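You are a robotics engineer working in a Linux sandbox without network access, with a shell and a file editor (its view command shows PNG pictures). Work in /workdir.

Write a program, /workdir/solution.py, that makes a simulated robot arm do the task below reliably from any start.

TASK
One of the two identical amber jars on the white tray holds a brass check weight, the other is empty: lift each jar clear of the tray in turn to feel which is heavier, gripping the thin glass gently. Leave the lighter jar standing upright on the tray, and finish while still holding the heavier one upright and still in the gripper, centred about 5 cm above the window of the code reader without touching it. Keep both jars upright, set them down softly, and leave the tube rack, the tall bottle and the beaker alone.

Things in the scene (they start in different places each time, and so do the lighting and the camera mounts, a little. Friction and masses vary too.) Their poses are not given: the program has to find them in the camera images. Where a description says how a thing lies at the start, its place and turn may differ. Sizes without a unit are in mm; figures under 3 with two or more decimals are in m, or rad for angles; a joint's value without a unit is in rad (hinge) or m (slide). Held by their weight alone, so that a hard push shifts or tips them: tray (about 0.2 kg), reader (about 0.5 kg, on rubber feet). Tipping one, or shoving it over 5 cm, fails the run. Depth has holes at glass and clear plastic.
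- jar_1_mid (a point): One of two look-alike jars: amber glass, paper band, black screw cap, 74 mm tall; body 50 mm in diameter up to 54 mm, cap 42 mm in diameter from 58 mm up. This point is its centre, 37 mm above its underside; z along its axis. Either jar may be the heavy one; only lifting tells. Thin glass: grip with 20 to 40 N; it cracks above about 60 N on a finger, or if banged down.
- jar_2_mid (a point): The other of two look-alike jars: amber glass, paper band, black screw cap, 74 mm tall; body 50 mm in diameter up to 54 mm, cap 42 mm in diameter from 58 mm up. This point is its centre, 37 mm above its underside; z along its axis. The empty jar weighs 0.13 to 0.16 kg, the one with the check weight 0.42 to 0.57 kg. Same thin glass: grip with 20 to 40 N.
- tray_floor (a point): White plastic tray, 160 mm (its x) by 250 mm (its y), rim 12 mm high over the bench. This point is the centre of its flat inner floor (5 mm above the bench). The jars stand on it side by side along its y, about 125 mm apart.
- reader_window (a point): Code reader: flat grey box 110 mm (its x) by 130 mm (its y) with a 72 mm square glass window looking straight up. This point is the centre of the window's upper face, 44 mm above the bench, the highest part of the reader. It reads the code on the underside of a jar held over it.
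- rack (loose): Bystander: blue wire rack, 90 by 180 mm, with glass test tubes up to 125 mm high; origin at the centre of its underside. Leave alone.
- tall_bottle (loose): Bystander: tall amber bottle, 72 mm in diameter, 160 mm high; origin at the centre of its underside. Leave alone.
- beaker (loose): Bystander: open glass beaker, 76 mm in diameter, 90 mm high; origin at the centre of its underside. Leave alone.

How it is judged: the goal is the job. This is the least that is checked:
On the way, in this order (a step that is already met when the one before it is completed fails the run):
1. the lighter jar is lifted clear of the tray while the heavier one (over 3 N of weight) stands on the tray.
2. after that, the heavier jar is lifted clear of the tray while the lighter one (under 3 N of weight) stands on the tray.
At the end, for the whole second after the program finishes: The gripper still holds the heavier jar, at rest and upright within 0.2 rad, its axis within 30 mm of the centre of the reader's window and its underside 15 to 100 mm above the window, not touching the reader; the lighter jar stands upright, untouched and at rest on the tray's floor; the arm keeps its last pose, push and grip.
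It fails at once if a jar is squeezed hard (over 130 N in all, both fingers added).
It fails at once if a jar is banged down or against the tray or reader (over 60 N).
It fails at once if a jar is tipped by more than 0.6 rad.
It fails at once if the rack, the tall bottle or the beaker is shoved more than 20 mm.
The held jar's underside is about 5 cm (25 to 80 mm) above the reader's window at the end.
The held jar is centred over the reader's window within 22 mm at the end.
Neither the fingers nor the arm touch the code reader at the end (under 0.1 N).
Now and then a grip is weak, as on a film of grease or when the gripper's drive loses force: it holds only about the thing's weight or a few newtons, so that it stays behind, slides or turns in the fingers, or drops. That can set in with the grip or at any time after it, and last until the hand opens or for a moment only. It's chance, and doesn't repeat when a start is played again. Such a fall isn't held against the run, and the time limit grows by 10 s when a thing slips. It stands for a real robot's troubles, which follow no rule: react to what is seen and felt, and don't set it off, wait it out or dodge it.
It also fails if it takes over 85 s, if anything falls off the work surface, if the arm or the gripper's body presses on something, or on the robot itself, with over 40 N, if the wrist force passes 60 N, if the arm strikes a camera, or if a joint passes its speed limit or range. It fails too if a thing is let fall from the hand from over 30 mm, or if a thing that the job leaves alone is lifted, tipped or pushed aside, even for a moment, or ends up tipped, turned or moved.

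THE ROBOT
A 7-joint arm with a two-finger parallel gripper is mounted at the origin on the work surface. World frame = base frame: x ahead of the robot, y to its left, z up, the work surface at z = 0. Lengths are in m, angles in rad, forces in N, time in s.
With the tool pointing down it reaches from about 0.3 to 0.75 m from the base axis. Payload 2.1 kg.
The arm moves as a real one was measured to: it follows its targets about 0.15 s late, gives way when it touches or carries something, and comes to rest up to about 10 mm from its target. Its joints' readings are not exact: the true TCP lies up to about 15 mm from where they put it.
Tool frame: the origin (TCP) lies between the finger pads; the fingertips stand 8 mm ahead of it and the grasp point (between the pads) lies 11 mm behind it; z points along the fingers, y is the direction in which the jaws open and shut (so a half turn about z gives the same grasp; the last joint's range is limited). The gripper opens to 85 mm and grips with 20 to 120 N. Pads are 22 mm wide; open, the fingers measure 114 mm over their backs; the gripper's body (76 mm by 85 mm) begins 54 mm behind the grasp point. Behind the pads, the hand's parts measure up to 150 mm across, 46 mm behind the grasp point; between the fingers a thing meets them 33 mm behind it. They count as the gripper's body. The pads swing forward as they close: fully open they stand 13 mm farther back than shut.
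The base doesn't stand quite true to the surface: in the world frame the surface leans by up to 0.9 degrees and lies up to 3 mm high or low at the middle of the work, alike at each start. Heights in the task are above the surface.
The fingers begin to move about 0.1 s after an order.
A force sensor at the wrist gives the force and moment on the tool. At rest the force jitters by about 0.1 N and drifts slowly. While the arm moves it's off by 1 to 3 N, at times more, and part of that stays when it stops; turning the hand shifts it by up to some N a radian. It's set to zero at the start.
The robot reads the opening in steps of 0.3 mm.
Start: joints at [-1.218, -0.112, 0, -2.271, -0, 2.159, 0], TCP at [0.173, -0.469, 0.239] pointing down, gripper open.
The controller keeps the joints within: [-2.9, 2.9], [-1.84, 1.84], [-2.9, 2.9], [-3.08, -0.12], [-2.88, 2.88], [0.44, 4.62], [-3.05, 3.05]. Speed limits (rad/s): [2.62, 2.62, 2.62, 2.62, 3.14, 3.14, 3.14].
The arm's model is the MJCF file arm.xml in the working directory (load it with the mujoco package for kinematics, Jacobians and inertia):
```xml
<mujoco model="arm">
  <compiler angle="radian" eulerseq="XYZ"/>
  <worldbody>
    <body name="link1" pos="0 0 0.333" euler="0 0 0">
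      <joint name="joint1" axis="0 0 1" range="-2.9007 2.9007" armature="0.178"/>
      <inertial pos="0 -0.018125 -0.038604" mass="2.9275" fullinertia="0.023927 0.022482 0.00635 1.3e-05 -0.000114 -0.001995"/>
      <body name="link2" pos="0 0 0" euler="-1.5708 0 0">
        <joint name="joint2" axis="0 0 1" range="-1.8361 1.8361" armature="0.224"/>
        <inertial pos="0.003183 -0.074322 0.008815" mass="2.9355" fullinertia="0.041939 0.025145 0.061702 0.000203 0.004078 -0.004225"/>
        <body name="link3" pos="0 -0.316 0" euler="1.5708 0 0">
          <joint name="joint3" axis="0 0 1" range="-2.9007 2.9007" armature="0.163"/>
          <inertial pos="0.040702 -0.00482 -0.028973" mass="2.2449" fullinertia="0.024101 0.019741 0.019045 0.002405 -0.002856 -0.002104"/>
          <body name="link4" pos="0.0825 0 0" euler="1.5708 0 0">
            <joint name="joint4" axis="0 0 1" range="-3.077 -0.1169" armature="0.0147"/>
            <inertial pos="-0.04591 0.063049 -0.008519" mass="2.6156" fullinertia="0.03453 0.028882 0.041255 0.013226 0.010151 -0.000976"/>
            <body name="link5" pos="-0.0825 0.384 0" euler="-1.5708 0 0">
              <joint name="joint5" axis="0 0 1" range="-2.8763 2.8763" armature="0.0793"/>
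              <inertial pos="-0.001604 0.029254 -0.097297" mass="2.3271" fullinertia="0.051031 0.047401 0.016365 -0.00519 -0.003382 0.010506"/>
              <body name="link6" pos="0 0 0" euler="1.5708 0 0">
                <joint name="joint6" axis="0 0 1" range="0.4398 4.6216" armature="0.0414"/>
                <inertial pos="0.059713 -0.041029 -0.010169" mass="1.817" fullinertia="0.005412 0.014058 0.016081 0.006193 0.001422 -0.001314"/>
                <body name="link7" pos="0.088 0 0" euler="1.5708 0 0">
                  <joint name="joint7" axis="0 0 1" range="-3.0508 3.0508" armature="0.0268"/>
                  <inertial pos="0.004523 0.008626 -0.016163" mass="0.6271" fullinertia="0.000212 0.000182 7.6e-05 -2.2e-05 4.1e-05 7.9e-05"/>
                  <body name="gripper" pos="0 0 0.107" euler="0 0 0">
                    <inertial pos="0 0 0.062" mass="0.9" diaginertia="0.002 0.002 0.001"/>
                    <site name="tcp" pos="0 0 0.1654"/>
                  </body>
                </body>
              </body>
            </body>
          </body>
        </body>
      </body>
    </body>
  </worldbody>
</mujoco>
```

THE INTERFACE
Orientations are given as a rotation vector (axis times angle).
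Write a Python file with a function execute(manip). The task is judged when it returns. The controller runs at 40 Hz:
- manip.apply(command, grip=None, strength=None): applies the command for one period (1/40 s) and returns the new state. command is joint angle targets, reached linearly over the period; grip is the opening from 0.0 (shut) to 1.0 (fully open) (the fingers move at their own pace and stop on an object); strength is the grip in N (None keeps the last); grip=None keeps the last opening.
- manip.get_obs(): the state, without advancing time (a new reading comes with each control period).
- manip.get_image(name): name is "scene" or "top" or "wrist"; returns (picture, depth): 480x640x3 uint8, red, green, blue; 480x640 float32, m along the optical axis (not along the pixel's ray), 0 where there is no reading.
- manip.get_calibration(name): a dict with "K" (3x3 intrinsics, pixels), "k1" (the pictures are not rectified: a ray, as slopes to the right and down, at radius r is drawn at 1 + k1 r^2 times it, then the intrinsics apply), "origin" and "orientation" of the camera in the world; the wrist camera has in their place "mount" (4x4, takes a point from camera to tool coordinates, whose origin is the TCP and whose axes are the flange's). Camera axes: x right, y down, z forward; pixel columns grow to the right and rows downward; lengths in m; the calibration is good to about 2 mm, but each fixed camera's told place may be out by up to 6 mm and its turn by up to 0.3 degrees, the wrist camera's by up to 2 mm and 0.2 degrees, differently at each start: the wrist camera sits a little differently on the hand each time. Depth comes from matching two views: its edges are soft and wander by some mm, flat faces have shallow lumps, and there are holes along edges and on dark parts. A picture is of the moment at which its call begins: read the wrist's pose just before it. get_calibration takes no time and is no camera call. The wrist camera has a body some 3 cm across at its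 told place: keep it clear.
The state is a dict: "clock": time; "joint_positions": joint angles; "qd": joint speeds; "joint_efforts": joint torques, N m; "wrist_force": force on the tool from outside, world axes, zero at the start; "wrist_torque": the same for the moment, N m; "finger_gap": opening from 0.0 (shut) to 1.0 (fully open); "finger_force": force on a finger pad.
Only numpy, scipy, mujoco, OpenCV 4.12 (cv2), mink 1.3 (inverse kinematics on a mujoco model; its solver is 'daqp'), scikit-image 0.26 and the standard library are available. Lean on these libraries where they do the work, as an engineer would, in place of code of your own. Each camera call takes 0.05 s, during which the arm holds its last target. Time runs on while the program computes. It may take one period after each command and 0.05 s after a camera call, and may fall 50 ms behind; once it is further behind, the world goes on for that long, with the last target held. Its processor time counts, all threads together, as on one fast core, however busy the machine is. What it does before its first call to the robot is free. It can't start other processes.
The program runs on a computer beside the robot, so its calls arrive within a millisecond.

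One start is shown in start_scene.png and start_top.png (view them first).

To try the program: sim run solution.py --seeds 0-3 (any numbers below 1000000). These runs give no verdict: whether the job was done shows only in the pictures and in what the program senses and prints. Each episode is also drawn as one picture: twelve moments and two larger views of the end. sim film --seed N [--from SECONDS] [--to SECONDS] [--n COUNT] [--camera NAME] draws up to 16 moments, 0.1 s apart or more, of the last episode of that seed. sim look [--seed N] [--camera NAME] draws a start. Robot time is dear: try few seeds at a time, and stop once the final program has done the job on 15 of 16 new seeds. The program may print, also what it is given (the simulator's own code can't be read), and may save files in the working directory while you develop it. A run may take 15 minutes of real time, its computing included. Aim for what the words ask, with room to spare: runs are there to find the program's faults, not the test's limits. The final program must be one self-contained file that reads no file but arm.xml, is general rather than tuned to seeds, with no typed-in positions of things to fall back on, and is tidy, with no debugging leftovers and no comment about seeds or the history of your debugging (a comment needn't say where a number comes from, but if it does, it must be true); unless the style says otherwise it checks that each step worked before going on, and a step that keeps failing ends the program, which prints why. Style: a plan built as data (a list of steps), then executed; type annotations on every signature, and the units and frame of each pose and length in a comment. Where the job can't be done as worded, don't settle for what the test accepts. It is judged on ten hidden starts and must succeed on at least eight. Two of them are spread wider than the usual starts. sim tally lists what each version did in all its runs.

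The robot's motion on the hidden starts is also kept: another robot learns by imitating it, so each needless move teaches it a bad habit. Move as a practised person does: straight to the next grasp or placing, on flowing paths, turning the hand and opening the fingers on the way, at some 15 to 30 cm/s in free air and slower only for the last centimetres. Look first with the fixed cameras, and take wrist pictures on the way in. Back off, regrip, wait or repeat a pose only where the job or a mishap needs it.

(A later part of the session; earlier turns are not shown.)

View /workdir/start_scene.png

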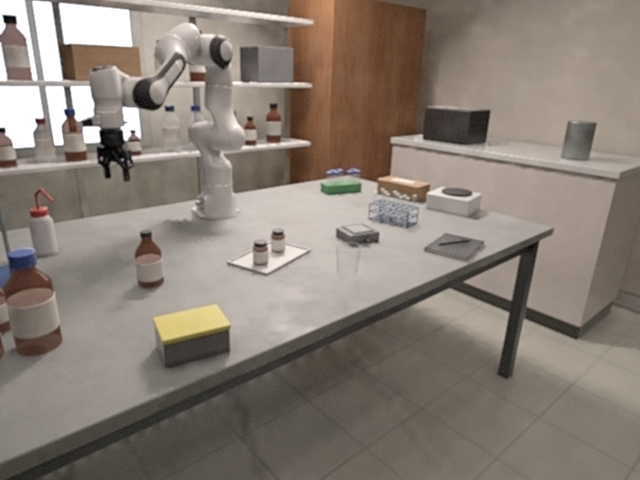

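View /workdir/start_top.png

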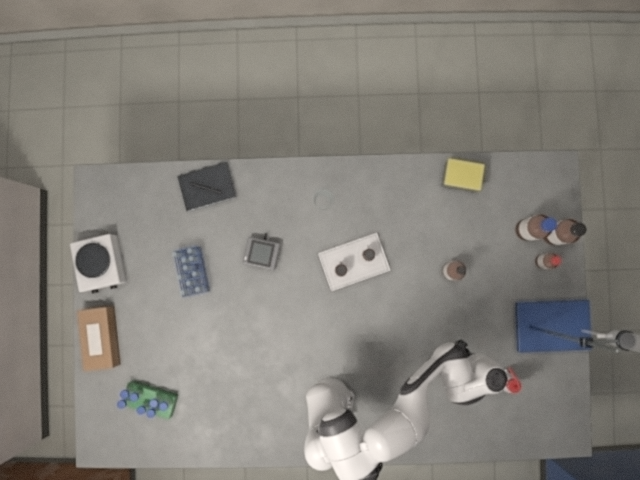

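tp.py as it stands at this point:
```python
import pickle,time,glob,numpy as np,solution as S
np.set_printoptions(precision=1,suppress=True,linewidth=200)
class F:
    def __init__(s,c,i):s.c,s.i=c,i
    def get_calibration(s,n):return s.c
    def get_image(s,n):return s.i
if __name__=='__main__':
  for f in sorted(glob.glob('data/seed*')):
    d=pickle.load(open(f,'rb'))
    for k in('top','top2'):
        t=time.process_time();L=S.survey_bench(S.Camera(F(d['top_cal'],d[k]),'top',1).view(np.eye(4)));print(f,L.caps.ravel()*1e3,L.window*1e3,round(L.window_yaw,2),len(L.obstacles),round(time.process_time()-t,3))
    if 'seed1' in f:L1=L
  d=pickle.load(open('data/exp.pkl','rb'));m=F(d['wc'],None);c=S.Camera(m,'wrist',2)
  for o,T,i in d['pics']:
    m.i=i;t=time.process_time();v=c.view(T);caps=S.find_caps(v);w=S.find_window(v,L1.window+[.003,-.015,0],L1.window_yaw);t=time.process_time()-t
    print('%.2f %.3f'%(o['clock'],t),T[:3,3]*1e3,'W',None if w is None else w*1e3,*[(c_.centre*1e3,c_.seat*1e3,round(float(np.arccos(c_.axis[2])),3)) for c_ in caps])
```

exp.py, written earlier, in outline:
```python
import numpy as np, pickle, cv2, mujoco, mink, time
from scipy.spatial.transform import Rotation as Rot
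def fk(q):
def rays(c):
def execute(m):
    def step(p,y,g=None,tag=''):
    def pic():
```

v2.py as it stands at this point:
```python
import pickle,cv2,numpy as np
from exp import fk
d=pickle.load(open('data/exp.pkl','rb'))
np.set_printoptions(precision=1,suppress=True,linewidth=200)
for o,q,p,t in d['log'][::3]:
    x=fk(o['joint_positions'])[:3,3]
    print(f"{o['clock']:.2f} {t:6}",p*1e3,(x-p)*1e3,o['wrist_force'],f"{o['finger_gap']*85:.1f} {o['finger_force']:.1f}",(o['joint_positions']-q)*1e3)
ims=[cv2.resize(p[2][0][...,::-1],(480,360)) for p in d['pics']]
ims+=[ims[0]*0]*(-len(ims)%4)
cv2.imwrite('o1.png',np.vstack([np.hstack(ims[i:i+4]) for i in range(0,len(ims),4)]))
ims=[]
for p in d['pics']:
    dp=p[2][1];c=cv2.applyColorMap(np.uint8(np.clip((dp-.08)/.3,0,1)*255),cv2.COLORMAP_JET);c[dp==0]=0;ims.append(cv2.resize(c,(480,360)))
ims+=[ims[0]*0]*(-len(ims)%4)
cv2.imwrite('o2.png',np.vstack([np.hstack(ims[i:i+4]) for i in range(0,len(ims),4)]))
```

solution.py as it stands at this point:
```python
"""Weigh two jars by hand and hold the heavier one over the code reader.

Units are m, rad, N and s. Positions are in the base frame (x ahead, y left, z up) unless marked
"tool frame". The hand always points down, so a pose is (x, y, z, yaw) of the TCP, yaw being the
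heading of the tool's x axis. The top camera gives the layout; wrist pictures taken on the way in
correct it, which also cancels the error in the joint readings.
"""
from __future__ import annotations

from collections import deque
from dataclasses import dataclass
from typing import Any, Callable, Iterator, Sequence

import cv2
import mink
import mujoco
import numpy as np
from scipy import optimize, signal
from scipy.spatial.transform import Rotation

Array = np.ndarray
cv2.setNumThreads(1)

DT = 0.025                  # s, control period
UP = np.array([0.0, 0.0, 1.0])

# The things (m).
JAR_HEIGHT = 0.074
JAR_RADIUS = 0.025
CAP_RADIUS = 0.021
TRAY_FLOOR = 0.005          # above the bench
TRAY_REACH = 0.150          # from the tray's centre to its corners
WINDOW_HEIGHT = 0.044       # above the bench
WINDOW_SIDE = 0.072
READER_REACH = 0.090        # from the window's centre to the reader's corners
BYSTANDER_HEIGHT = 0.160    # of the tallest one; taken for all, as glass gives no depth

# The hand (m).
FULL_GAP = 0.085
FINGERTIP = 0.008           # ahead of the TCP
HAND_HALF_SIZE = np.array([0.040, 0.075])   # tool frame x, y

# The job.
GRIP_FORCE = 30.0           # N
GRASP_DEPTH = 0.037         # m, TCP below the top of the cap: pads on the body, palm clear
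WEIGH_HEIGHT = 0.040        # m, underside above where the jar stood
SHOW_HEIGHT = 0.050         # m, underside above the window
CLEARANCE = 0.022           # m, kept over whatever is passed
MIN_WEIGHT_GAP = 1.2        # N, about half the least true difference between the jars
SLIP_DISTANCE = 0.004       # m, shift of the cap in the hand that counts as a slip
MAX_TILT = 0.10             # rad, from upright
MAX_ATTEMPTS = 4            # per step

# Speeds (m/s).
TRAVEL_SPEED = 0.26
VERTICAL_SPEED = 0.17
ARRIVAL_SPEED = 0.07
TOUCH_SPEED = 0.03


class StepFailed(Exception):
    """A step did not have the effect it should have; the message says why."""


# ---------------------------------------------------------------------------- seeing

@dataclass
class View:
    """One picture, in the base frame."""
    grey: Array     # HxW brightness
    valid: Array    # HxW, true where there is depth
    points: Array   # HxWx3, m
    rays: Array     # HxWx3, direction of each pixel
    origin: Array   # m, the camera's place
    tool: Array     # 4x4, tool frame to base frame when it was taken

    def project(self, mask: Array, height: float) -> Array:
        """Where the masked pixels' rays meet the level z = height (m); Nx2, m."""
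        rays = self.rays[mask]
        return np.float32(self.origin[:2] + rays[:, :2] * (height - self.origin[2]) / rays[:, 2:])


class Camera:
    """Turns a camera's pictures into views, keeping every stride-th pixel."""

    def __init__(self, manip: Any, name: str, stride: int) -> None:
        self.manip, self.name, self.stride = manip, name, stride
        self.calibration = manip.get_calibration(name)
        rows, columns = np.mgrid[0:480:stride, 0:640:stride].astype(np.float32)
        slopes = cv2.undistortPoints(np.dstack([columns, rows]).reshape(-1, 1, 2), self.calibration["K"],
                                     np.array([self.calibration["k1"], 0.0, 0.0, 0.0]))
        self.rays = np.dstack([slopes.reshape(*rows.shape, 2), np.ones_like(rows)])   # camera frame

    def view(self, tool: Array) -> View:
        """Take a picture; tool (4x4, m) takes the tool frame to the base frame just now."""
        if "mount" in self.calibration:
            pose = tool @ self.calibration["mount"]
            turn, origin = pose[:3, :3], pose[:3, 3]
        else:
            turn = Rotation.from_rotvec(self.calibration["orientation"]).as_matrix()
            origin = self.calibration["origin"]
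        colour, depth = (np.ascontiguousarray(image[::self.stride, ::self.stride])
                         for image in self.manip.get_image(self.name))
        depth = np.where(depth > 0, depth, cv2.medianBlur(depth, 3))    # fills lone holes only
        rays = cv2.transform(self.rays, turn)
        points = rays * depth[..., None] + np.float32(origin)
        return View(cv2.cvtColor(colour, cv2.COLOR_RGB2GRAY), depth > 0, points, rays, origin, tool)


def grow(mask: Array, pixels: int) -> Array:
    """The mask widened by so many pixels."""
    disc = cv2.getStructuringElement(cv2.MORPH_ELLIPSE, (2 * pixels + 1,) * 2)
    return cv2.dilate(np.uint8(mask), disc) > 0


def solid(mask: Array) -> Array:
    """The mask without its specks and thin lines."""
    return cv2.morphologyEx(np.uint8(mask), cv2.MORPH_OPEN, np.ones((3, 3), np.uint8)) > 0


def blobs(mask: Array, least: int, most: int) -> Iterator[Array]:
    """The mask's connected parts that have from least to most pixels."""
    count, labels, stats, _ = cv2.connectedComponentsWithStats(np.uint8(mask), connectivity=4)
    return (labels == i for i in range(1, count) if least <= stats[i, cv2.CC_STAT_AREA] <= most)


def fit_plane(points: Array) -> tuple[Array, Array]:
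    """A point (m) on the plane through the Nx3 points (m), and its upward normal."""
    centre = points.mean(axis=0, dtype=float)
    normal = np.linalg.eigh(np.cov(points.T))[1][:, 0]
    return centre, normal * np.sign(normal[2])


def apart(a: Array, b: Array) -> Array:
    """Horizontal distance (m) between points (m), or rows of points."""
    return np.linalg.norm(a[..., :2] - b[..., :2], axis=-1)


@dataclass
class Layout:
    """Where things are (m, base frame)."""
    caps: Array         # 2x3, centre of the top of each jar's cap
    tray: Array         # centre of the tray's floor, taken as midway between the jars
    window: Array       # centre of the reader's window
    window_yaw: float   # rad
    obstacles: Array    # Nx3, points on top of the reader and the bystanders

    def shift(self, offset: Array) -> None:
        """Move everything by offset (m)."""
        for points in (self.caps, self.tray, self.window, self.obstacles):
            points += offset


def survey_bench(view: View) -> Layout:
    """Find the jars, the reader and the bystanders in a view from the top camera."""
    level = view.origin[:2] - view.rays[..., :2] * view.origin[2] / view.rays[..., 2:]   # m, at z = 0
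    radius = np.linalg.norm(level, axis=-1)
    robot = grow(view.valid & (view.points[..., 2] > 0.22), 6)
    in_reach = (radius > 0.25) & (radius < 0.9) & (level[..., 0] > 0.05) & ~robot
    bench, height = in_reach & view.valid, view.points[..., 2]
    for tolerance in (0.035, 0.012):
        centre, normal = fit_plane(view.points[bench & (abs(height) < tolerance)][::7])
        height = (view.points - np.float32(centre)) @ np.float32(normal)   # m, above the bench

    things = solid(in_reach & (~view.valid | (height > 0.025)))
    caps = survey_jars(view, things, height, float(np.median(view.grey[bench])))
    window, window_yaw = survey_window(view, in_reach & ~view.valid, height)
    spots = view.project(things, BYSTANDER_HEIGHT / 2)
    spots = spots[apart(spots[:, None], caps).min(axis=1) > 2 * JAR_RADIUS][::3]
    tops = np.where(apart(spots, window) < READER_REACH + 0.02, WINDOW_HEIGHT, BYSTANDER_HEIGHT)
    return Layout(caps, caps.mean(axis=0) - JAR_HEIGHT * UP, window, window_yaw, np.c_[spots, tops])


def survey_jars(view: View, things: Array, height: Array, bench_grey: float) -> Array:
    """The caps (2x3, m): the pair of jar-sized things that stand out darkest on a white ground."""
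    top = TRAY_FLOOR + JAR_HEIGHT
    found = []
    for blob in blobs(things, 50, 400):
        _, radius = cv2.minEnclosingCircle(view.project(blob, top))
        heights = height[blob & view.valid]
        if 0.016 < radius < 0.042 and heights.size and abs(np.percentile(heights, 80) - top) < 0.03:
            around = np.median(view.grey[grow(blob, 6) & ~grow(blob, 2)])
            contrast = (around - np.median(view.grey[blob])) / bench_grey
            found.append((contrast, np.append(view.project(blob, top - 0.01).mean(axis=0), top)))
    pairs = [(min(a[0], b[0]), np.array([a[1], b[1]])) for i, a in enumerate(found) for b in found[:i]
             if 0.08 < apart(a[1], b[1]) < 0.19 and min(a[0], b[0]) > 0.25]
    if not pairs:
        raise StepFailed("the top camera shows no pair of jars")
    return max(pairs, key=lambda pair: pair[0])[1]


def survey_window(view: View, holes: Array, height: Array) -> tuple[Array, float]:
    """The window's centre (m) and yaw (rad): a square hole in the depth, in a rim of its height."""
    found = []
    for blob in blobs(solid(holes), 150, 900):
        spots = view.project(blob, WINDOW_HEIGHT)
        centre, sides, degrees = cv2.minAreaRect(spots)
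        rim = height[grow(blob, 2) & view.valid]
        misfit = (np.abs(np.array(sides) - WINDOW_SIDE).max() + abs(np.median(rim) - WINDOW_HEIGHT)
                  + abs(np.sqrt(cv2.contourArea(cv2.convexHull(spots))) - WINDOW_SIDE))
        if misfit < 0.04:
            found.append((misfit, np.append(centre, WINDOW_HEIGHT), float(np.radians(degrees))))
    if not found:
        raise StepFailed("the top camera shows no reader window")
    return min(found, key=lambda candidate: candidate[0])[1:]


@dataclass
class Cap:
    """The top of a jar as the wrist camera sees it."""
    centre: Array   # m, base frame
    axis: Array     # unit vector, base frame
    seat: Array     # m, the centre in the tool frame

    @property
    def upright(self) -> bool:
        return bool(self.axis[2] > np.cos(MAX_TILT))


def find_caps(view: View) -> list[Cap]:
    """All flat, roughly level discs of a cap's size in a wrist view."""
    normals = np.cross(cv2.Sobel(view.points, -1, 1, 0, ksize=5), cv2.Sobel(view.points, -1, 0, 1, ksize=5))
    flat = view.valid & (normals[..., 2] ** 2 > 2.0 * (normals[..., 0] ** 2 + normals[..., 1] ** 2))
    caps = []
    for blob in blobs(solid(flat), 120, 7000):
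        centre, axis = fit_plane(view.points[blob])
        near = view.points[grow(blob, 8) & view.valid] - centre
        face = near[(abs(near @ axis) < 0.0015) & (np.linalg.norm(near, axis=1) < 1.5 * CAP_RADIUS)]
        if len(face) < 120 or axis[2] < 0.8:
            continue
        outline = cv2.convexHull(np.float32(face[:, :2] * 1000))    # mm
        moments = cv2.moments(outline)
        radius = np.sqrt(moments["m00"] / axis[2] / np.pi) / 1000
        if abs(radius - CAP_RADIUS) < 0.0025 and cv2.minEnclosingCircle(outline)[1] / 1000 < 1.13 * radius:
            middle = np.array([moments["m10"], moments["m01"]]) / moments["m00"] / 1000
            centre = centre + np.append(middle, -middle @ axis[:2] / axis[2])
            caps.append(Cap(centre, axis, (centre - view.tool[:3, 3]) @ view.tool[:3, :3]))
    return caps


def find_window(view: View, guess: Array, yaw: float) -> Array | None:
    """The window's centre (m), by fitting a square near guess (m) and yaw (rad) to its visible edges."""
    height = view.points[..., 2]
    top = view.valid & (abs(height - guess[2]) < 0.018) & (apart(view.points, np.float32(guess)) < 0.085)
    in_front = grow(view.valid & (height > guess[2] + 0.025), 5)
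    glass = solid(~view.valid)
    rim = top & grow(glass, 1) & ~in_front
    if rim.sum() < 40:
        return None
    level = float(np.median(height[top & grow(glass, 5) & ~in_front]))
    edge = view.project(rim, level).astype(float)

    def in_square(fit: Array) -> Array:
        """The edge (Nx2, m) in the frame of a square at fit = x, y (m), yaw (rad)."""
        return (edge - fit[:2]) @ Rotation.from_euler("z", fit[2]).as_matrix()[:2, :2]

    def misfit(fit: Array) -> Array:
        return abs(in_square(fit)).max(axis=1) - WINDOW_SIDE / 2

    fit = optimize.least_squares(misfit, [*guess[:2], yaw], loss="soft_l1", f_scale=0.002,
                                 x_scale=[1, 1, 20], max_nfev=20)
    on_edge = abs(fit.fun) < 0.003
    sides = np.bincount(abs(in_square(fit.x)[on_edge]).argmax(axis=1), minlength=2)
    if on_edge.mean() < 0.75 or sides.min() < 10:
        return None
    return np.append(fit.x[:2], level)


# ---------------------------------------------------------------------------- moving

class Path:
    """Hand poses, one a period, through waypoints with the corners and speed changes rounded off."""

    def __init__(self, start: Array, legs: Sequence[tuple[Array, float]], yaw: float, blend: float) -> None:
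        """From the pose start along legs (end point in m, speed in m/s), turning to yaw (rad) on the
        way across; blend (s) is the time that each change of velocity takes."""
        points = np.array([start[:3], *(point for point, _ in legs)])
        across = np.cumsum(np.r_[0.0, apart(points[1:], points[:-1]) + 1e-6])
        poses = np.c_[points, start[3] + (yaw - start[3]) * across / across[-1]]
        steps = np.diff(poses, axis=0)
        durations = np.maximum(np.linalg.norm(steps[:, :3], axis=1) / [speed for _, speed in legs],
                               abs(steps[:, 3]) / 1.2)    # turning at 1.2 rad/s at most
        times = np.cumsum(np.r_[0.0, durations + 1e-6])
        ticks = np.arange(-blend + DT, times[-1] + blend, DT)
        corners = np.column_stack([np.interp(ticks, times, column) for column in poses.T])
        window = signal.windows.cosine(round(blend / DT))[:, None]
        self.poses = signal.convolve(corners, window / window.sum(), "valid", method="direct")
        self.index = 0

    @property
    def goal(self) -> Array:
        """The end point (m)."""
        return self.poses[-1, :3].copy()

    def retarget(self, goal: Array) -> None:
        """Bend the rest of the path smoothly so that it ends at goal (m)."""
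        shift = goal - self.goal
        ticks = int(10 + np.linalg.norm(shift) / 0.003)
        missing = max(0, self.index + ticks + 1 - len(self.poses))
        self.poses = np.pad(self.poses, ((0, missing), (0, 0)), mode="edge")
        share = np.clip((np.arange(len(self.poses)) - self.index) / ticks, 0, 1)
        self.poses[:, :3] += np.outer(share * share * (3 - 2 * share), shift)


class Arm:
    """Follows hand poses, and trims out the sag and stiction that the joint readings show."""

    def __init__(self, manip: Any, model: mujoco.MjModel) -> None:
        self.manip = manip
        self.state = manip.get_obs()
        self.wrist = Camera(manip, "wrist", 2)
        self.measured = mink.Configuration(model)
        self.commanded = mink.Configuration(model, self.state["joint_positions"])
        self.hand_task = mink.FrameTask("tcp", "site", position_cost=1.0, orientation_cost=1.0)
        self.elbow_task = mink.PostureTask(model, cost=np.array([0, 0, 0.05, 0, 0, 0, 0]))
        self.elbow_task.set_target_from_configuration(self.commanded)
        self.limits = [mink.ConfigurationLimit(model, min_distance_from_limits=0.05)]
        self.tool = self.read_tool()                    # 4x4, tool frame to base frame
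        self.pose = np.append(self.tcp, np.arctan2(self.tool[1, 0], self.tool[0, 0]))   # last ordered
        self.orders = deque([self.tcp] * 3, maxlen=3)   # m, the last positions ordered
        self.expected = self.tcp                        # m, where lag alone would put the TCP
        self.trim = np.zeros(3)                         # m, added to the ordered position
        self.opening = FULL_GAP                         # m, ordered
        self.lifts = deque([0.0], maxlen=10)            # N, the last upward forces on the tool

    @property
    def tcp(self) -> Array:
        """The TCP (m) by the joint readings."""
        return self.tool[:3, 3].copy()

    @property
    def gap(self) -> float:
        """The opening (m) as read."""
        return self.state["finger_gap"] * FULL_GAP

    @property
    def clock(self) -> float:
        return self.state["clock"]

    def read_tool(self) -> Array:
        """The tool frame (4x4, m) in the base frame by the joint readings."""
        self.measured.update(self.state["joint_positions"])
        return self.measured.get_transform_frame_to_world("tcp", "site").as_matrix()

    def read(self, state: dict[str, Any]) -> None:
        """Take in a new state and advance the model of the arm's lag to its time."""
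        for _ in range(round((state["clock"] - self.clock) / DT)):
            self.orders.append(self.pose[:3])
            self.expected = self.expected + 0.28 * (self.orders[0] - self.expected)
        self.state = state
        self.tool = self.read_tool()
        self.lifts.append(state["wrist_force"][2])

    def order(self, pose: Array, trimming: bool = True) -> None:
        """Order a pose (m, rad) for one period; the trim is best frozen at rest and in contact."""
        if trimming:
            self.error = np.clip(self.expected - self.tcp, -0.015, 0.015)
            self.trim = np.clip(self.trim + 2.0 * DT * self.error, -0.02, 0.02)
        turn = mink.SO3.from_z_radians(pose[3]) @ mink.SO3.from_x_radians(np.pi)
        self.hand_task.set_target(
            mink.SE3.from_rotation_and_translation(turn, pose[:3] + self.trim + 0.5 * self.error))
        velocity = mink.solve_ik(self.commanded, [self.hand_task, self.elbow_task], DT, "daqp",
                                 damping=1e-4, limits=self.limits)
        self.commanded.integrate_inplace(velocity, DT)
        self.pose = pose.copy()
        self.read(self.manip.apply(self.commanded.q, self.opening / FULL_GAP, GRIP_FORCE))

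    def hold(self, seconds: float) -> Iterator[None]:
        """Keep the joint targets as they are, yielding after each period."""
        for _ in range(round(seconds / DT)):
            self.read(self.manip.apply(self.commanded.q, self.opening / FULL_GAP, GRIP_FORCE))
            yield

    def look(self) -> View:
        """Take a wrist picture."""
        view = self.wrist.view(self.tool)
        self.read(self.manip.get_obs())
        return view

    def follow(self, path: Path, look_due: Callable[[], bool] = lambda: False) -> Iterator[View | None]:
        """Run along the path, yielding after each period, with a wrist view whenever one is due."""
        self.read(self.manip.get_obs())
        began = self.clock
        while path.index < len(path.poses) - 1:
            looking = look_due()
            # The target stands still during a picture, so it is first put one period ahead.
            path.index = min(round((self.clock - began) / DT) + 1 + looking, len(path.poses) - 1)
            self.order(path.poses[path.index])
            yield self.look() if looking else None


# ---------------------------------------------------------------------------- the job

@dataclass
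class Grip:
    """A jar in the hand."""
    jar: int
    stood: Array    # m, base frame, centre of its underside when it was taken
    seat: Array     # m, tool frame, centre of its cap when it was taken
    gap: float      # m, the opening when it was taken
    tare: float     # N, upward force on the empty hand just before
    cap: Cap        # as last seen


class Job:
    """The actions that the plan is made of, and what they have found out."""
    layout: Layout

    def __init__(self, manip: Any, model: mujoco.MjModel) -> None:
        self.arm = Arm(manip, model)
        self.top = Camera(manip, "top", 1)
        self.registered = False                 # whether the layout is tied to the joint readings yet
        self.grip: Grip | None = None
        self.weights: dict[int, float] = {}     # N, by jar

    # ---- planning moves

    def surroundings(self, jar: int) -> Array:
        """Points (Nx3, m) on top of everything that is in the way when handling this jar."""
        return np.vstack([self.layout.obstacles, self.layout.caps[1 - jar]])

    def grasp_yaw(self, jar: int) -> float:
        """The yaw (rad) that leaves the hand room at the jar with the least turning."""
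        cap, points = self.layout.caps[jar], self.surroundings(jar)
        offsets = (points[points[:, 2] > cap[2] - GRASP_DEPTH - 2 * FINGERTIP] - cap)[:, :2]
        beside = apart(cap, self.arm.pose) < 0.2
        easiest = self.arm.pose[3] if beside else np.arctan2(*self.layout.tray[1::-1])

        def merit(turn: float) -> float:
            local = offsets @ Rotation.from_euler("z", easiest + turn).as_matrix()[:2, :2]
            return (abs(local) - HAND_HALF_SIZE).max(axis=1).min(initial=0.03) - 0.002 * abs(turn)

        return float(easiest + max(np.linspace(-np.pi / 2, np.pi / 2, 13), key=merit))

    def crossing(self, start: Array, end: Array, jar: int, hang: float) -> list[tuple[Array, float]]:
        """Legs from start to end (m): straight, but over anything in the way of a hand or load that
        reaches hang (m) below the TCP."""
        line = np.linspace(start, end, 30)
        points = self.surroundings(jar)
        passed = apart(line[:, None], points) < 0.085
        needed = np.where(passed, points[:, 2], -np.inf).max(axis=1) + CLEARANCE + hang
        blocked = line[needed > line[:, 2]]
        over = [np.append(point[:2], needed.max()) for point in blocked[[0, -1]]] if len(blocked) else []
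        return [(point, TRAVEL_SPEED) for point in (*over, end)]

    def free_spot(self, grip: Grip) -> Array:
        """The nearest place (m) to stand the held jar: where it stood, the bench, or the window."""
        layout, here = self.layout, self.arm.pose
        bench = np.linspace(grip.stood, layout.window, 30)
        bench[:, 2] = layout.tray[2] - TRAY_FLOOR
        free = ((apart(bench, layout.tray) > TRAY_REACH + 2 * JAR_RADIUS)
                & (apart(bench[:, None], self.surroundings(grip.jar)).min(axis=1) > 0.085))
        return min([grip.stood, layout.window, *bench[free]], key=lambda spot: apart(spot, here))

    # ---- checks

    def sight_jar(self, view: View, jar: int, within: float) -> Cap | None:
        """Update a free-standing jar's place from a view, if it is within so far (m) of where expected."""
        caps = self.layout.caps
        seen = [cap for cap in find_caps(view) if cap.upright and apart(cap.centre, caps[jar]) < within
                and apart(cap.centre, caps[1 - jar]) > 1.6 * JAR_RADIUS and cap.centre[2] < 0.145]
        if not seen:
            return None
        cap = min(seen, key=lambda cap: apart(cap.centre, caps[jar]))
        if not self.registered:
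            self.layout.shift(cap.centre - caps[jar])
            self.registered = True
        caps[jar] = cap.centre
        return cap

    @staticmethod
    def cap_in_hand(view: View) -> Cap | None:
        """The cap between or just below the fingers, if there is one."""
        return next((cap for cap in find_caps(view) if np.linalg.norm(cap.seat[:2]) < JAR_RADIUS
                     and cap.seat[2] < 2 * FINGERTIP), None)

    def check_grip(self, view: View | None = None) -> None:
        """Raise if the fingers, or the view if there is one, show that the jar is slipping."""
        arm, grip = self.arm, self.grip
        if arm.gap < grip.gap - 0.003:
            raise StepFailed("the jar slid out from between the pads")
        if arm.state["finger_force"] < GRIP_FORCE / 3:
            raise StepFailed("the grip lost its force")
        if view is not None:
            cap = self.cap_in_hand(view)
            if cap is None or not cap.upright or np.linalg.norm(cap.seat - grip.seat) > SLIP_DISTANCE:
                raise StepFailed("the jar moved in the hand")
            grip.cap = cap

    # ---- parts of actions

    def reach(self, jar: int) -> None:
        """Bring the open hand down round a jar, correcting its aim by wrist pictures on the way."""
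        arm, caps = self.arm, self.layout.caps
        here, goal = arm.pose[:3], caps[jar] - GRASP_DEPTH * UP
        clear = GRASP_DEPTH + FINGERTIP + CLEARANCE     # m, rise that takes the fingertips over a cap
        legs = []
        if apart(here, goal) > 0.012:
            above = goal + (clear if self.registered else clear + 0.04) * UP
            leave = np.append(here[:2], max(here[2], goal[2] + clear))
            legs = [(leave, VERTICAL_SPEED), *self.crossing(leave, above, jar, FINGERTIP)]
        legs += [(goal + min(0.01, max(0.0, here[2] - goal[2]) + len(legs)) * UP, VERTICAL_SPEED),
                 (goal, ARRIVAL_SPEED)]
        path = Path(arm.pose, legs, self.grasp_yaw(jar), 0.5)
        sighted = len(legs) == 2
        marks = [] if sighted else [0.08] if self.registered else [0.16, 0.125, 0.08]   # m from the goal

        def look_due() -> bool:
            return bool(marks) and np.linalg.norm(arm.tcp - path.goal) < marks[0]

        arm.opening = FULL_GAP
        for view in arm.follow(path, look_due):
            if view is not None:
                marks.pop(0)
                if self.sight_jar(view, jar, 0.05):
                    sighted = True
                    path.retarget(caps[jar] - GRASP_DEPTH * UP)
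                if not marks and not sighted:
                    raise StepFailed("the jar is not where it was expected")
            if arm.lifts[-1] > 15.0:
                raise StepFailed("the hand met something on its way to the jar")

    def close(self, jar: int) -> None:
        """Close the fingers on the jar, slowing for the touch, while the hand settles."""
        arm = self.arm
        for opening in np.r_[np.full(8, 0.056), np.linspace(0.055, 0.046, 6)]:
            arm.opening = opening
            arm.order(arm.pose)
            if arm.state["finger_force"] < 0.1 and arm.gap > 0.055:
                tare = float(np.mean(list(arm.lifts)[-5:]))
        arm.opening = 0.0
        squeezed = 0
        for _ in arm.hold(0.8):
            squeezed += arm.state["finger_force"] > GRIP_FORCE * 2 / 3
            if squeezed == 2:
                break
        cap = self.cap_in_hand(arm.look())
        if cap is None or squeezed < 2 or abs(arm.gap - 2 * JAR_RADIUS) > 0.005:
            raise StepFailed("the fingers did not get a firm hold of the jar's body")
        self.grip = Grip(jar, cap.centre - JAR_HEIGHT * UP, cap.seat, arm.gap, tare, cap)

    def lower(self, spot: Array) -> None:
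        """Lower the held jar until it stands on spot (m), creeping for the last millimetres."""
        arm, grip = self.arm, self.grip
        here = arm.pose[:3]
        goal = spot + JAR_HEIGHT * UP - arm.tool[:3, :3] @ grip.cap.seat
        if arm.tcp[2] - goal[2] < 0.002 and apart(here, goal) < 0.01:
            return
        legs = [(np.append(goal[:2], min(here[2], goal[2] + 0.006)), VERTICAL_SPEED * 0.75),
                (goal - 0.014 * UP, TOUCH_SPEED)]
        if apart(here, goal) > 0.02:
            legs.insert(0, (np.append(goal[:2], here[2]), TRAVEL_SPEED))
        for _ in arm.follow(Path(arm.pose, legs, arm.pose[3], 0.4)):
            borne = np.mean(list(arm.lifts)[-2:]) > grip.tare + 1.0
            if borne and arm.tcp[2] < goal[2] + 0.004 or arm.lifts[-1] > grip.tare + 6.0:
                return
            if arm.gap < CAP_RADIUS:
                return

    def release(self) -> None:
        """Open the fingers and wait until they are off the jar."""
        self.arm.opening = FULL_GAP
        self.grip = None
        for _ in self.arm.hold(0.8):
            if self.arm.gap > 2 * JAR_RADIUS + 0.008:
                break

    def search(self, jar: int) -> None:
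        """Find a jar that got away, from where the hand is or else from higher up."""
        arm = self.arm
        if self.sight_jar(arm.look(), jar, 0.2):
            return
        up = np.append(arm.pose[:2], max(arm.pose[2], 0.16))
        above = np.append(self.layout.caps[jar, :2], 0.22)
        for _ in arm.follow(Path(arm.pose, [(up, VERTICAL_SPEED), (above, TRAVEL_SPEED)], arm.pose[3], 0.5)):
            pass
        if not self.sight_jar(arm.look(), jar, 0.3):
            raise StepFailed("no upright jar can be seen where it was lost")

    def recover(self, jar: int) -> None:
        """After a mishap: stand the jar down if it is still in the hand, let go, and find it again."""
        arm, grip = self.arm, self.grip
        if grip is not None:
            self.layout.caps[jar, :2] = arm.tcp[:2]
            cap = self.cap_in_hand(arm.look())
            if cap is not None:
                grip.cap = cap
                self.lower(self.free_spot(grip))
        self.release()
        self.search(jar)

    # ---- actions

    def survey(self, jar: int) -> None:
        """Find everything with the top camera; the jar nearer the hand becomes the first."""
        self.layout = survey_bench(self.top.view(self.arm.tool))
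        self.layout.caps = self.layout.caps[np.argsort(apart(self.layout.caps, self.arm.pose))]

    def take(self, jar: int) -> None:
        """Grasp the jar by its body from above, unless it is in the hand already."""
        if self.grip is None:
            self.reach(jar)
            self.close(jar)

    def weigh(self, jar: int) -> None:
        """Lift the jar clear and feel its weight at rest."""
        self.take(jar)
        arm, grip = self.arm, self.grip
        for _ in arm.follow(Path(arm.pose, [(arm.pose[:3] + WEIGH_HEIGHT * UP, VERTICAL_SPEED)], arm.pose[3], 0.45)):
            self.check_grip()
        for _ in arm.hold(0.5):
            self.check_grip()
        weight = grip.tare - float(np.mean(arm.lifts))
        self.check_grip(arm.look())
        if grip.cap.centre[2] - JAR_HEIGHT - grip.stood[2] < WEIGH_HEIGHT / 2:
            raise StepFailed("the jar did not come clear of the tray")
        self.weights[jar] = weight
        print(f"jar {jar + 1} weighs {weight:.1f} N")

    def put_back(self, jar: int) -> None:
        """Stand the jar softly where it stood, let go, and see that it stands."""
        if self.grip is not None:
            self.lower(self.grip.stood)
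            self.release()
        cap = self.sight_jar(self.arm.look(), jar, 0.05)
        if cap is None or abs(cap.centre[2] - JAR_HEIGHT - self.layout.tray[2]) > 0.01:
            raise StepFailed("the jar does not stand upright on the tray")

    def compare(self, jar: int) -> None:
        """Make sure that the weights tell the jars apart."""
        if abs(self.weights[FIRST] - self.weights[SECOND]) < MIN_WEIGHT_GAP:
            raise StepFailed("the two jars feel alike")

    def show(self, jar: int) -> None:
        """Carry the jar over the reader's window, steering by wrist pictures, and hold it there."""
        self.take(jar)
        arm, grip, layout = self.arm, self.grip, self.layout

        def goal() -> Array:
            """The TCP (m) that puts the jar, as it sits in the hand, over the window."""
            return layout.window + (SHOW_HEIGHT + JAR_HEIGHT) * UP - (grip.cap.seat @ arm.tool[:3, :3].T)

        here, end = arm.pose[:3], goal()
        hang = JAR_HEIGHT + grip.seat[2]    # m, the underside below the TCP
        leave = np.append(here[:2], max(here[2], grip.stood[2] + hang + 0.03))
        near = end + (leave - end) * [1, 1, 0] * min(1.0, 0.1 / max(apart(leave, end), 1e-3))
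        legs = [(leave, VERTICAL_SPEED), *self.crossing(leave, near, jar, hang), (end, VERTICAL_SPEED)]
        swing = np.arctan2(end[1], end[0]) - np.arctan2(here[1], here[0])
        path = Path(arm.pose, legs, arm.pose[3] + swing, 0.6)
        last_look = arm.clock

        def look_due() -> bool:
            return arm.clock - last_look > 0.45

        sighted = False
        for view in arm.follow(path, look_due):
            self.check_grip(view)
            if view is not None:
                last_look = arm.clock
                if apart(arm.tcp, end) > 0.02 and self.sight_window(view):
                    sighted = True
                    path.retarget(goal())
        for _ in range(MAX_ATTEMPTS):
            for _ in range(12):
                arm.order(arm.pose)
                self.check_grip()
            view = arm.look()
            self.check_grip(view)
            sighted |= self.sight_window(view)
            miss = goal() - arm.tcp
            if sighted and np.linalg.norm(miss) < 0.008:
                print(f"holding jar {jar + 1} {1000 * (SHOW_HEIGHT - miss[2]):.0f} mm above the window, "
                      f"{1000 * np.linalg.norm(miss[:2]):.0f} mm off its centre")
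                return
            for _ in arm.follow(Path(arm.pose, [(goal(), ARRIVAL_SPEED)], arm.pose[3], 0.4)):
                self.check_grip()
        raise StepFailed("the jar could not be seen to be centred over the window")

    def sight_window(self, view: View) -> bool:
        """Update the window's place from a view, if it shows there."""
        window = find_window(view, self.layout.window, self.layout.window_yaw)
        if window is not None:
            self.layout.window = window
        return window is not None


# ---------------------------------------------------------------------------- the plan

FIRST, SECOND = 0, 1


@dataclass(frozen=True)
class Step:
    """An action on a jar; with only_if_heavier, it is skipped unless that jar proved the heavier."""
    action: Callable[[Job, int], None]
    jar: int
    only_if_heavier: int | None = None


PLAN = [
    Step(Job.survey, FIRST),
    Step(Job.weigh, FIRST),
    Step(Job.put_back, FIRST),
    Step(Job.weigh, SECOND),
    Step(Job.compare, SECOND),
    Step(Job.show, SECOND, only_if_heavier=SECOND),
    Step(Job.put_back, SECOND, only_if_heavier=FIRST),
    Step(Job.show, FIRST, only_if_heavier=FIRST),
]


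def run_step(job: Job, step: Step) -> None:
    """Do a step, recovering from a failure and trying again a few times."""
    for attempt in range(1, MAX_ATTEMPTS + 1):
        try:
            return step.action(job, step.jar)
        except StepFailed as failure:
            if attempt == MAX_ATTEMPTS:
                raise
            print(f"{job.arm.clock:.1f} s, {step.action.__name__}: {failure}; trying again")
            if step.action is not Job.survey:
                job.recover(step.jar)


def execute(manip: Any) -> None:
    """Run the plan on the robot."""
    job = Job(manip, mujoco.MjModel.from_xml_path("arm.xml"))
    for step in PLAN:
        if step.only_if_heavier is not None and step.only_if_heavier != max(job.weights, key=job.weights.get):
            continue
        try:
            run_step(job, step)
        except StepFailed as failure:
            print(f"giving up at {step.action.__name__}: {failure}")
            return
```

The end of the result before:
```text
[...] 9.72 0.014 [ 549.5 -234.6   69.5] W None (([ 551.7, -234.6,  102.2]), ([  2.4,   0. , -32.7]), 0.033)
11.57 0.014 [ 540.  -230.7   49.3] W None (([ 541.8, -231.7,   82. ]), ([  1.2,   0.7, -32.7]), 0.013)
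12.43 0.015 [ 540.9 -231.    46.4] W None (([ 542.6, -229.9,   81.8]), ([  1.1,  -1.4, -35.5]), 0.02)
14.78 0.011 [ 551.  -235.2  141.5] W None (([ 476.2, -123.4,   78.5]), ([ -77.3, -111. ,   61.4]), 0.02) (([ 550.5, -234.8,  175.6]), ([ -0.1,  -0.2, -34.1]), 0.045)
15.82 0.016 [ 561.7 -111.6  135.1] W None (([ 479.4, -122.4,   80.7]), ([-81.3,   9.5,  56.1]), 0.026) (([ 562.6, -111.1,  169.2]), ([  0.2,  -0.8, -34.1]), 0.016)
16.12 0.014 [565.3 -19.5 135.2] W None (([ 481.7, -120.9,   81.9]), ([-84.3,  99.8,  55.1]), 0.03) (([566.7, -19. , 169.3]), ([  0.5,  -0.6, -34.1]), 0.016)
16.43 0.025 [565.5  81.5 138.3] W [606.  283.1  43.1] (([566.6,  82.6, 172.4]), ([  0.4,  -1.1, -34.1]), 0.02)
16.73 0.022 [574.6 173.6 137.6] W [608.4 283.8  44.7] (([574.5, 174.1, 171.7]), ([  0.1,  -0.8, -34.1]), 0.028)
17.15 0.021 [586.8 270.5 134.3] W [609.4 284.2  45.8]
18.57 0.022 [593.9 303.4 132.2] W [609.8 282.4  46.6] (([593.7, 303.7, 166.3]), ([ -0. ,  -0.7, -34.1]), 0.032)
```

```bash
cd /workdir; cat > dbg.py <<'E'
from tp import *;import cv2
d=pickle.load(open('data/exp.pkl','rb'));m=F(d['wc'],None);c=S.Camera(m,'wrist',2);ims=[]
for o,T,i in d['pics'][-4:]:
    m.i=i;view=c.view(T)
    normals = np.cross(cv2.Sobel(view.points, -1, 1, 0, ksize=5), cv2.Sobel(view.points, -1, 0, 1, ksize=5))
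    flat = view.valid & (normals[..., 2] ** 2 > 2.0 * (normals[..., 0] ** 2 + normals[..., 1] ** 2))
    ims.append(cv2.resize(np.uint8(S.solid(flat)*180+view.valid*70)[120:,80:200],None,fx=4,fy=4,interpolation=0))
    for blob in S.blobs(S.solid(flat),120,7000):
        ce,ax=S.fit_plane(view.points[blob]);print(blob.sum(),(ce-T[:3,3])*1e3,ax*100,np.std((view.points[blob]-ce)@ax)*1e3)
    print()
cv2.imwrite('o1.png',np.hstack(ims))
E
python dbg.py
```

View /workdir/o1.png

```text
3658 [ -54.2 -172.6 -129.4] [ -2.1   1.6 100. ] 0.7277651425298016
1400 [ 28.8 158.3 -96.8] [-2.7 -4.4 99.9] 1.2711436386173975
2194 [-0.5  0.2 34.1] [ -0.5   1.9 100. ] 0.5196663480344171
141 [ 77.  245.1 -96.5] [ 1.2 25.1 96.8] 0.6170769370330366
135 [ 83.7 203.8 -94.8] [20.1  1.  97.9] 0.5570065247963508
2703 [ 171.6  256.9 -137.1] [ -2.    1.8 100. ] 0.6474894837633732
271 [  2.5 -46.7  50.7] [ 1.3 28.4 95.9] 0.6073882931405759
237 [ 218.7  102.6 -133.7] [-1.9  2.7 99.9] 0.5981945596481008

501 [  8.3  56.7 -95.6] [-3.  -3.5 99.9] 0.7357959606161696
1510 [ 24.8 129.3 -94.3] [-2.   4.1 99.9] 1.1761083705461657
2160 [-1.3 -0.1 34.1] [ -2.5   1.4 100. ] 0.5261730335637879
242 [-1.9 40.1 49.3] [  4.3 -32.5  94.5] 0.51431183513873
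203 [  2.7 -48.5  51. ] [ 3.5 14.6 98.9] 0.5763874609250492
215 [ 225.7  104.1 -131.8] [ -2.1   2.  100. ] 0.5825921024632917
250 [ 215.   286.7 -119.9] [ -1.8   1.6 100. ] 0.5807368496709172

150 [-132.1  217.1 -136.5] [-6.8 39.  91.8] 0.9572222109336769
285 [-104.6  223.4 -136.8] [-3.3 18.2 98.3] 1.1722967893839784
370 [ -37.6  221.4 -134.6] [-0.5 20.3 97.9] 1.211138203628667
1681 [ -3.2  20.6 -90.1] [ -1.1   1.1 100. ] 1.5776698554143045
2188 [-1.7 -0.4 34. ] [-3.6  0.5 99.9] 0.5051401936870197
202 [-3.  39.1 49.3] [ -0.2 -34.1  94. ] 0.4900539130290759
746 [ 199.7  265.1 -115.4] [-3.2  1.8 99.9] 0.604827362995383

248 [-110.9  190.5 -134.6] [-2.9 14.7 98.9] 1.1856266693788926
264 [ -46.3  187.8 -132.4] [-2.  22.  97.5] 1.1605223402724885
1876 [ -8.2 -29.2 -87.1] [ -1.1   1.4 100. ] 1.5981232627153765
125 [   0.5  181.4 -129.8] [-3.1 50.7 86.2] 0.6223875577454614
2182 [-1.3 -0.2 34. ] [-2.9  1.3 99.9] 0.5305981271734829
246 [ -0.1 -46.4  50.2] [ 1.2 31.8 94.8] 0.5884002999340966
208 [ 1.7 44.  50.8] [ 13.7 -31.8  93.8] 0.5412970866037449
499 [ 191.   242.  -112.8] [ -2.7   1.  100. ] 0.5980981130063202
```

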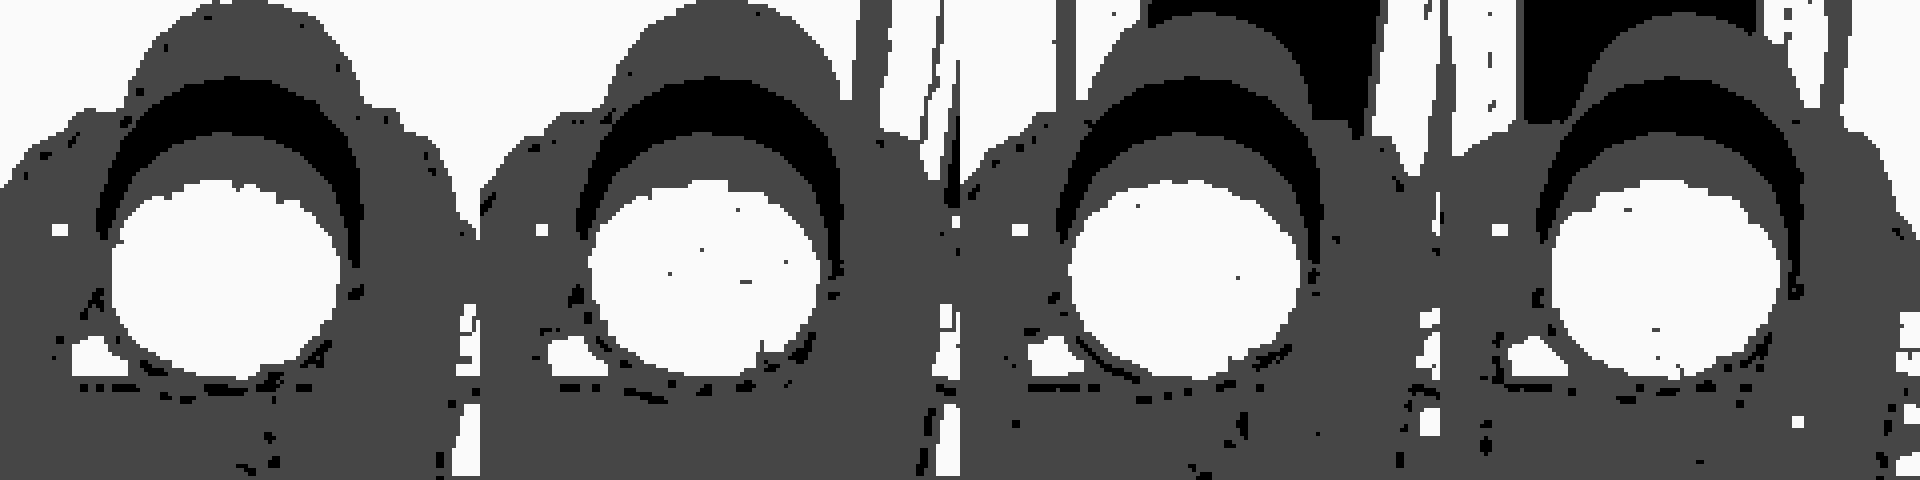

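```bash
cd /workdir; python - <<'E'
s=open('solution.py').read()
def R(a,b):
    global s
    assert s.count(a)==1,a
    s=s.replace(a,b)
R("grow(blob, 8) & view.valid","grow(blob, 2) & view.valid")
R("near[(abs(near @ axis) < 0.0015) & (np.linalg.norm(near, axis=1) < 1.5 * CAP_RADIUS)]","near[abs(near @ axis) < 0.002]")
R("< 0.0025 and cv2.minEnclosingCircle(outline)[1] / 1000 < 1.13 * radius","< 0.003 and cv2.minEnclosingCircle(outline)[1] / 1000 < 1.2 * radius")
R("GRASP_DEPTH = 0.037","GRASP_DEPTH = 0.035")
R("MAX_TILT = 0.10","MAX_TILT = 0.12")
R("""        self.trim = np.zeros(3)                         # m, added to the ordered position
""","""        self.trim = np.zeros(3)                         # m, integral part of the correction
""")
R('''    def order(self, pose: Array, trimming: bool = True) -> None:
        """Order a pose (m, rad) for one period; the trim is best frozen at rest and in contact."""
        if trimming:
            self.error = np.clip(self.expected - self.tcp, -0.015, 0.015)
            self.trim = np.clip(self.trim + 2.0 * DT * self.error, -0.02, 0.02)
''','''    def order(self, pose: Array) -> None:
        """Order a pose (m, rad) for one period."""
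        error = np.clip(self.expected - self.tcp, -0.015, 0.015)
        self.trim = np.clip(self.trim + 2.0 * DT * error, -0.02, 0.02)
''')
R("""        self.hand_task.set_target(
            mink.SE3.from_rotation_and_translation(turn, pose[:3] + self.trim + 0.5 * self.error))""",
"""        self.hand_task.set_target(mink.SE3.from_rotation_and_translation(turn, pose[:3] + self.trim + 0.5 * error))""")
R('''        legs = []
        if apart(here, goal) > 0.012:
''','''        sighted = apart(here, goal) < 0.012             # as after a slip: it was just seen from here
        if sighted:
            legs, marks = [(goal, 1.5 * ARRIVAL_SPEED)], []
        else:
''')
R('''            legs = [(leave, VERTICAL_SPEED), *self.crossing(leave, above, jar, FINGERTIP)]
        legs += [(goal + min(0.01, max(0.0, here[2] - goal[2]) + len(legs)) * UP, VERTICAL_SPEED),
                 (goal, ARRIVAL_SPEED)]
        path = Path(arm.pose, legs, self.grasp_yaw(jar), 0.5)
        sighted = len(legs) == 2
        marks = [] if sighted else [0.08] if self.registered else [0.16, 0.125, 0.08]   # m from the goal
''','''            legs = [(leave, VERTICAL_SPEED), *self.crossing(leave, above, jar, FINGERTIP),
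                    (goal + 0.01 * UP, VERTICAL_SPEED), (goal, ARRIVAL_SPEED)]
            marks = [0.085] if self.registered else [0.16, 0.12, 0.08]   # m from the goal, for pictures
        path = Path(arm.pose, legs, self.grasp_yaw(jar), 0.5)
''')
R("        sighted = apart(here, goal) < 0.012             # as after a slip: it was just seen from here\n        if sighted:\n            legs,","        if apart(here, goal) < 0.012:                   # still over the jar, as after a slip\n            legs,")
R('''        arm.opening = FULL_GAP
        for view in arm.follow(path, look_due):
            if view is not None:
                marks.pop(0)
                if self.sight_jar(view, jar, 0.05):
                    sighted = True
                    path.retarget(caps[jar] - GRASP_DEPTH * UP)
                if not marks and not sighted:
''','''        for view in arm.follow(path, look_due):
            if view is not None:
                marks.pop(0)
                if self.sight_jar(view, jar, 0.05):
                    path.retarget(caps[jar] - GRASP_DEPTH * UP)
                elif not marks and not self.sighted[jar]:
''')
R("""        self.registered = False                 # whether the layout is tied to the joint readings yet
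""","""        self.sighted = [False, False]           # by jar, whether the wrist camera has placed it
""")
R('''        if not self.registered:
            self.layout.shift(cap.centre - caps[jar])
            self.registered = True
        caps[jar] = cap.centre
''','''        if not any(self.sighted):               # ties the whole layout to the joint readings
            self.layout.shift(cap.centre - caps[jar])
        caps[jar], self.sighted[jar] = cap.centre, True
''')
s=s.replace("self.registered","any(self.sighted)")
R('''        arm = self.arm
        for opening in np.r_''','''        arm = self.arm
        tare = arm.lifts[-1]
        for opening in np.r_''')
i=s.index('@dataclass(frozen=True)')
s=s[:i]+'''@dataclass(frozen=True)
class Step:
    """An action on a jar."""
    action: Callable[[Job, int], None]
    jar: int
    if_heavier: int | None = None   # skip the step unless this jar proved the heavier
    go_back: int = 0                # how many steps before it must be done again if it fails


PLAN = [
    Step(Job.survey, FIRST),
    Step(Job.weigh, FIRST),
    Step(Job.put_back, FIRST),
    Step(Job.weigh, SECOND),
    Step(Job.compare, SECOND, go_back=3),
    Step(Job.show, SECOND, if_heavier=SECOND),
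    Step(Job.put_back, SECOND, if_heavier=FIRST),
    Step(Job.show, FIRST, if_heavier=FIRST),
]


def run(job: Job, plan: Sequence[Step]) -> None:
    """Do the steps in turn; recover from a failed one and try again, a few times at most."""
    failures = [0] * len(plan)
    index = 0
    while index < len(plan):
        step = plan[index]
        try:
            if step.if_heavier is None or step.if_heavier == max(job.weights, key=job.weights.get):
                step.action(job, step.jar)
            index += 1
        except StepFailed as failure:
            failures[index] += 1
            print(f"{job.arm.clock:.1f} s, {step.action.__name__} failed: {failure}")
            if failures[index] == MAX_ATTEMPTS:
                raise
            if step.action is not Job.survey:
                job.recover(step.jar)
            index -= step.go_back


def execute(manip: Any) -> None:
    """Run the plan on the robot."""
    try:
        run(Job(manip, mujoco.MjModel.from_xml_path("arm.xml")), PLAN)
    except StepFailed as failure:
        print(f"giving up: {failure}")
'''
open('solution.py','w').write(s)
E
cat > wrap.txt <<'E'

_execute=execute
class _W:
    def __init__(s,m):s.m=m;s.log=[];s.pics=[]
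    def get_obs(s):return s.m.get_obs()
    def get_calibration(s,n):return s.m.get_calibration(n)
    def get_image(s,n):
        o=s.m.get_obs();i=s.m.get_image(n);s.pics.append((n,o,i));return i
    def apply(s,q,g=None,f=None):
        o=s.m.apply(q,g,f);s.log.append((o,np.array(q),g));return o
def execute(manip):
    import pickle,time
    w=_W(manip)
    try:_execute(w)
    finally:
        f='data/r%d.pkl'%(time.time()*10%1e6);print(f)
        pickle.dump(dict(log=w.log,pics=w.pics,cal={n:manip.get_calibration(n) for n in('top','wrist')}),open(f,'wb'))
E
cat > go.sh <<'E'
cat solution.py wrap.txt > dev.py; sim run dev.py --seeds $1
E
cat > show.py <<'E'
import sys,cv2
from tp import *;from exp import fk
d=pickle.load(open(sys.argv[1],'rb'));st=int(sys.argv[2]);t0,t1=(float(a) for a in sys.argv[3:5]) if len(sys.argv)>3 else (0,99)
L=d['log'];t=np.array([l[0]['clock'] for l in L]);X=np.array([fk(l[0]['joint_positions'])[:3,3] for l in L]);V=np.gradient(X,t,axis=0)
if st:
  for (o,q,g),x,v in list(zip(L,X,V))[::st]:
    if t0<=o['clock']<=t1:print(f"{o['clock']:.2f}",x*1e3,'v%3.0f'%(np.linalg.norm(v)*1e3),o['wrist_force'],f"g{g*85:.0f} {o['finger_gap']*85:.1f} {o['finger_force']:.1f}")
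m=F(d['cal']['wrist'],None);c=S.Camera(m,'wrist',2);ims=[]
for n,o,i in d['pics']:
    if n!='wrist' or not t0<=o['clock']<=t1:continue
    m.i=i;T=fk(o['joint_positions']);v=c.view(T);print('%.2f'%o['clock'],T[:3,3]*1e3,*[f"| {k.centre*1e3} {k.seat*1e3} {np.arccos(k.axis[2]):.3f}" for k in S.find_caps(v)])
    ims.append(cv2.putText(cv2.resize(i[0][...,::-1],(320,240)),'%.2f'%o['clock'],(5,20),0,.7,(0,255,255),2))
ims+=[ims[0]*0]*(-len(ims)%5)
cv2.imwrite('o1.png',np.vstack([np.hstack(ims[i:i+5]) for i in range(0,len(ims),5)]))
E
python tp.py | sed 's/array//g' | tail -17; sh go.sh 0-1
```

```text
1.85 0.015 [ 382.6 -308.7  218.1] W None (([ 472. , -122.3,   76. ]), ([ -18.9, -205.8,  142.1]), 0.031) (([ 540.4, -232.7,   78.6]), ([  96.9, -147. ,  138.3]), 0.025)
2.45 0.011 [ 491.9 -231.8  205.5] W None (([ 475.4, -124. ,   78.4]), ([ -34.4, -103.1,  127.5]), 0.026) (([ 542.9, -234.6,   81.5]), ([ 51. ,  -5.7, 124. ]), 0.018)
3.67 0.009 [ 535.9 -209.3  199.5] W None (([ 476.4, -124.3,   78.8]), ([-61.8, -83.9, 120.2]), 0.026) (([ 543.5, -235.5,   82.1]), ([  7.2,  26.1, 117.4]), 0.022)
4.20 0.010 [ 532.1 -207.7  174.2] W None (([ 476. , -124. ,   78.9]), ([-56. , -81.9,  97. ]), 0.02) (([ 543.4, -234.2,   82. ]), ([13.2, 27.2, 91.7]), 0.02)
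5.17 0.012 [ 535.1 -208.6  108. ] W None (([ 476.7, -122.1,   79. ]), ([-59.4, -85.1,  31.1]), 0.03) (([ 544.1, -232.5,   82.1]), ([ 9.8, 24.1, 25.5]), 0.026)
6.83 0.015 [ 541.3 -231.1   48.7] W None (([ 544.2, -231.5,   81.9]), ([  2.4,   0.3, -33.2]), 0.021)
8.07 0.014 [ 542.1 -231.5   49.2] W None (([ 544.9, -232.1,   81.9]), ([  2.4,   0.5, -32.7]), 0.017)
9.72 0.013 [ 549.5 -234.6   69.5] W None (([ 551.3, -234.6,  102.2]), ([  2. ,   0. , -32.6]), 0.033)
11.57 0.012 [ 540.  -230.7   49.3] W None (([ 541. , -232.8,   82. ]), ([  0.3,   1.8, -32.7]), 0.013)
12.43 0.014 [ 540.9 -231.    46.4] W None (([ 542.3, -230.2,   81.8]), ([  0.8,  -1.1, -35.5]), 0.02)
14.78 0.011 [ 551.  -235.2  141.5] W None (([ 475.8, -123.4,   78.5]), ([ -77.6, -111. ,   61.4]), 0.02) (([ 550.6, -235.1,  175.7]), ([  0. ,   0. , -34.1]), 0.045)
15.82 0.014 [ 561.7 -111.6  135.1] W None (([ 479.3, -122.2,   80.7]), ([-81.3,   9.3,  56.1]), 0.026) (([ 562.5, -111.6,  169.2]), ([  0.1,  -0.3, -34.1]), 0.016)
16.12 0.012 [565.3 -19.5 135.2] W None (([ 481.8, -121.1,   81.9]), ([-84.2, 100.1,  55. ]), 0.03) (([566.3, -19.5, 169.4]), ([  0.1,  -0.2, -34.1]), 0.016)
16.43 0.022 [565.5  81.5 138.3] W [606.  283.1  43.1] (([566.2,  81.7, 172.4]), ([  0.1,  -0.3, -34.1]), 0.02)
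16.73 0.020 [574.6 173.6 137.6] W [608.4 283.8  44.7] (([574.7, 173.5, 171.7]), ([  0.2,  -0.2, -34.1]), 0.028)
17.15 0.020 [586.8 270.5 134.3] W [609.4 284.2  45.8] (([586.4, 270.2, 168.3]), ([  0. ,  -0.3, -34.1]), 0.036)
18.57 0.021 [593.9 303.4 132.2] W [609.8 282.4  46.6] (([593.9, 303.2, 166.3]), ([  0.2,  -0.2, -34.1]), 0.032)
seed 0: ran (15.57 s, 0.19 s of it while the program computed)
  peaks (forces smoothed over 0.04 s; joint_speed as a share of its limit): {'wrist_N': 13.57, 'joint_speed': 0.38}
  printed:
    jar 1 weighs 1.4 N
    jar 2 weighs 5.5 N
    holding jar 2 51 mm above the window, 4 mm off its centre
    data/r241528.pkl
seed 1: ran (17.47 s, 0.14 s of it while the program computed)
  peaks (forces smoothed over 0.04 s; joint_speed as a share of its limit): {'wrist_N': 17.39, 'joint_speed': 0.33}
  printed:
    jar 1 weighs 4.8 N
    jar 2 weighs 1.6 N
    holding jar 1 48 mm above the window, 2 mm off its centre
    data/r241571.pkl
seed 0 drawn, picture: /workdir/pics/film_11_0.png
seed 1 drawn, picture: /workdir/pics/film_11_1.png
2 run
```

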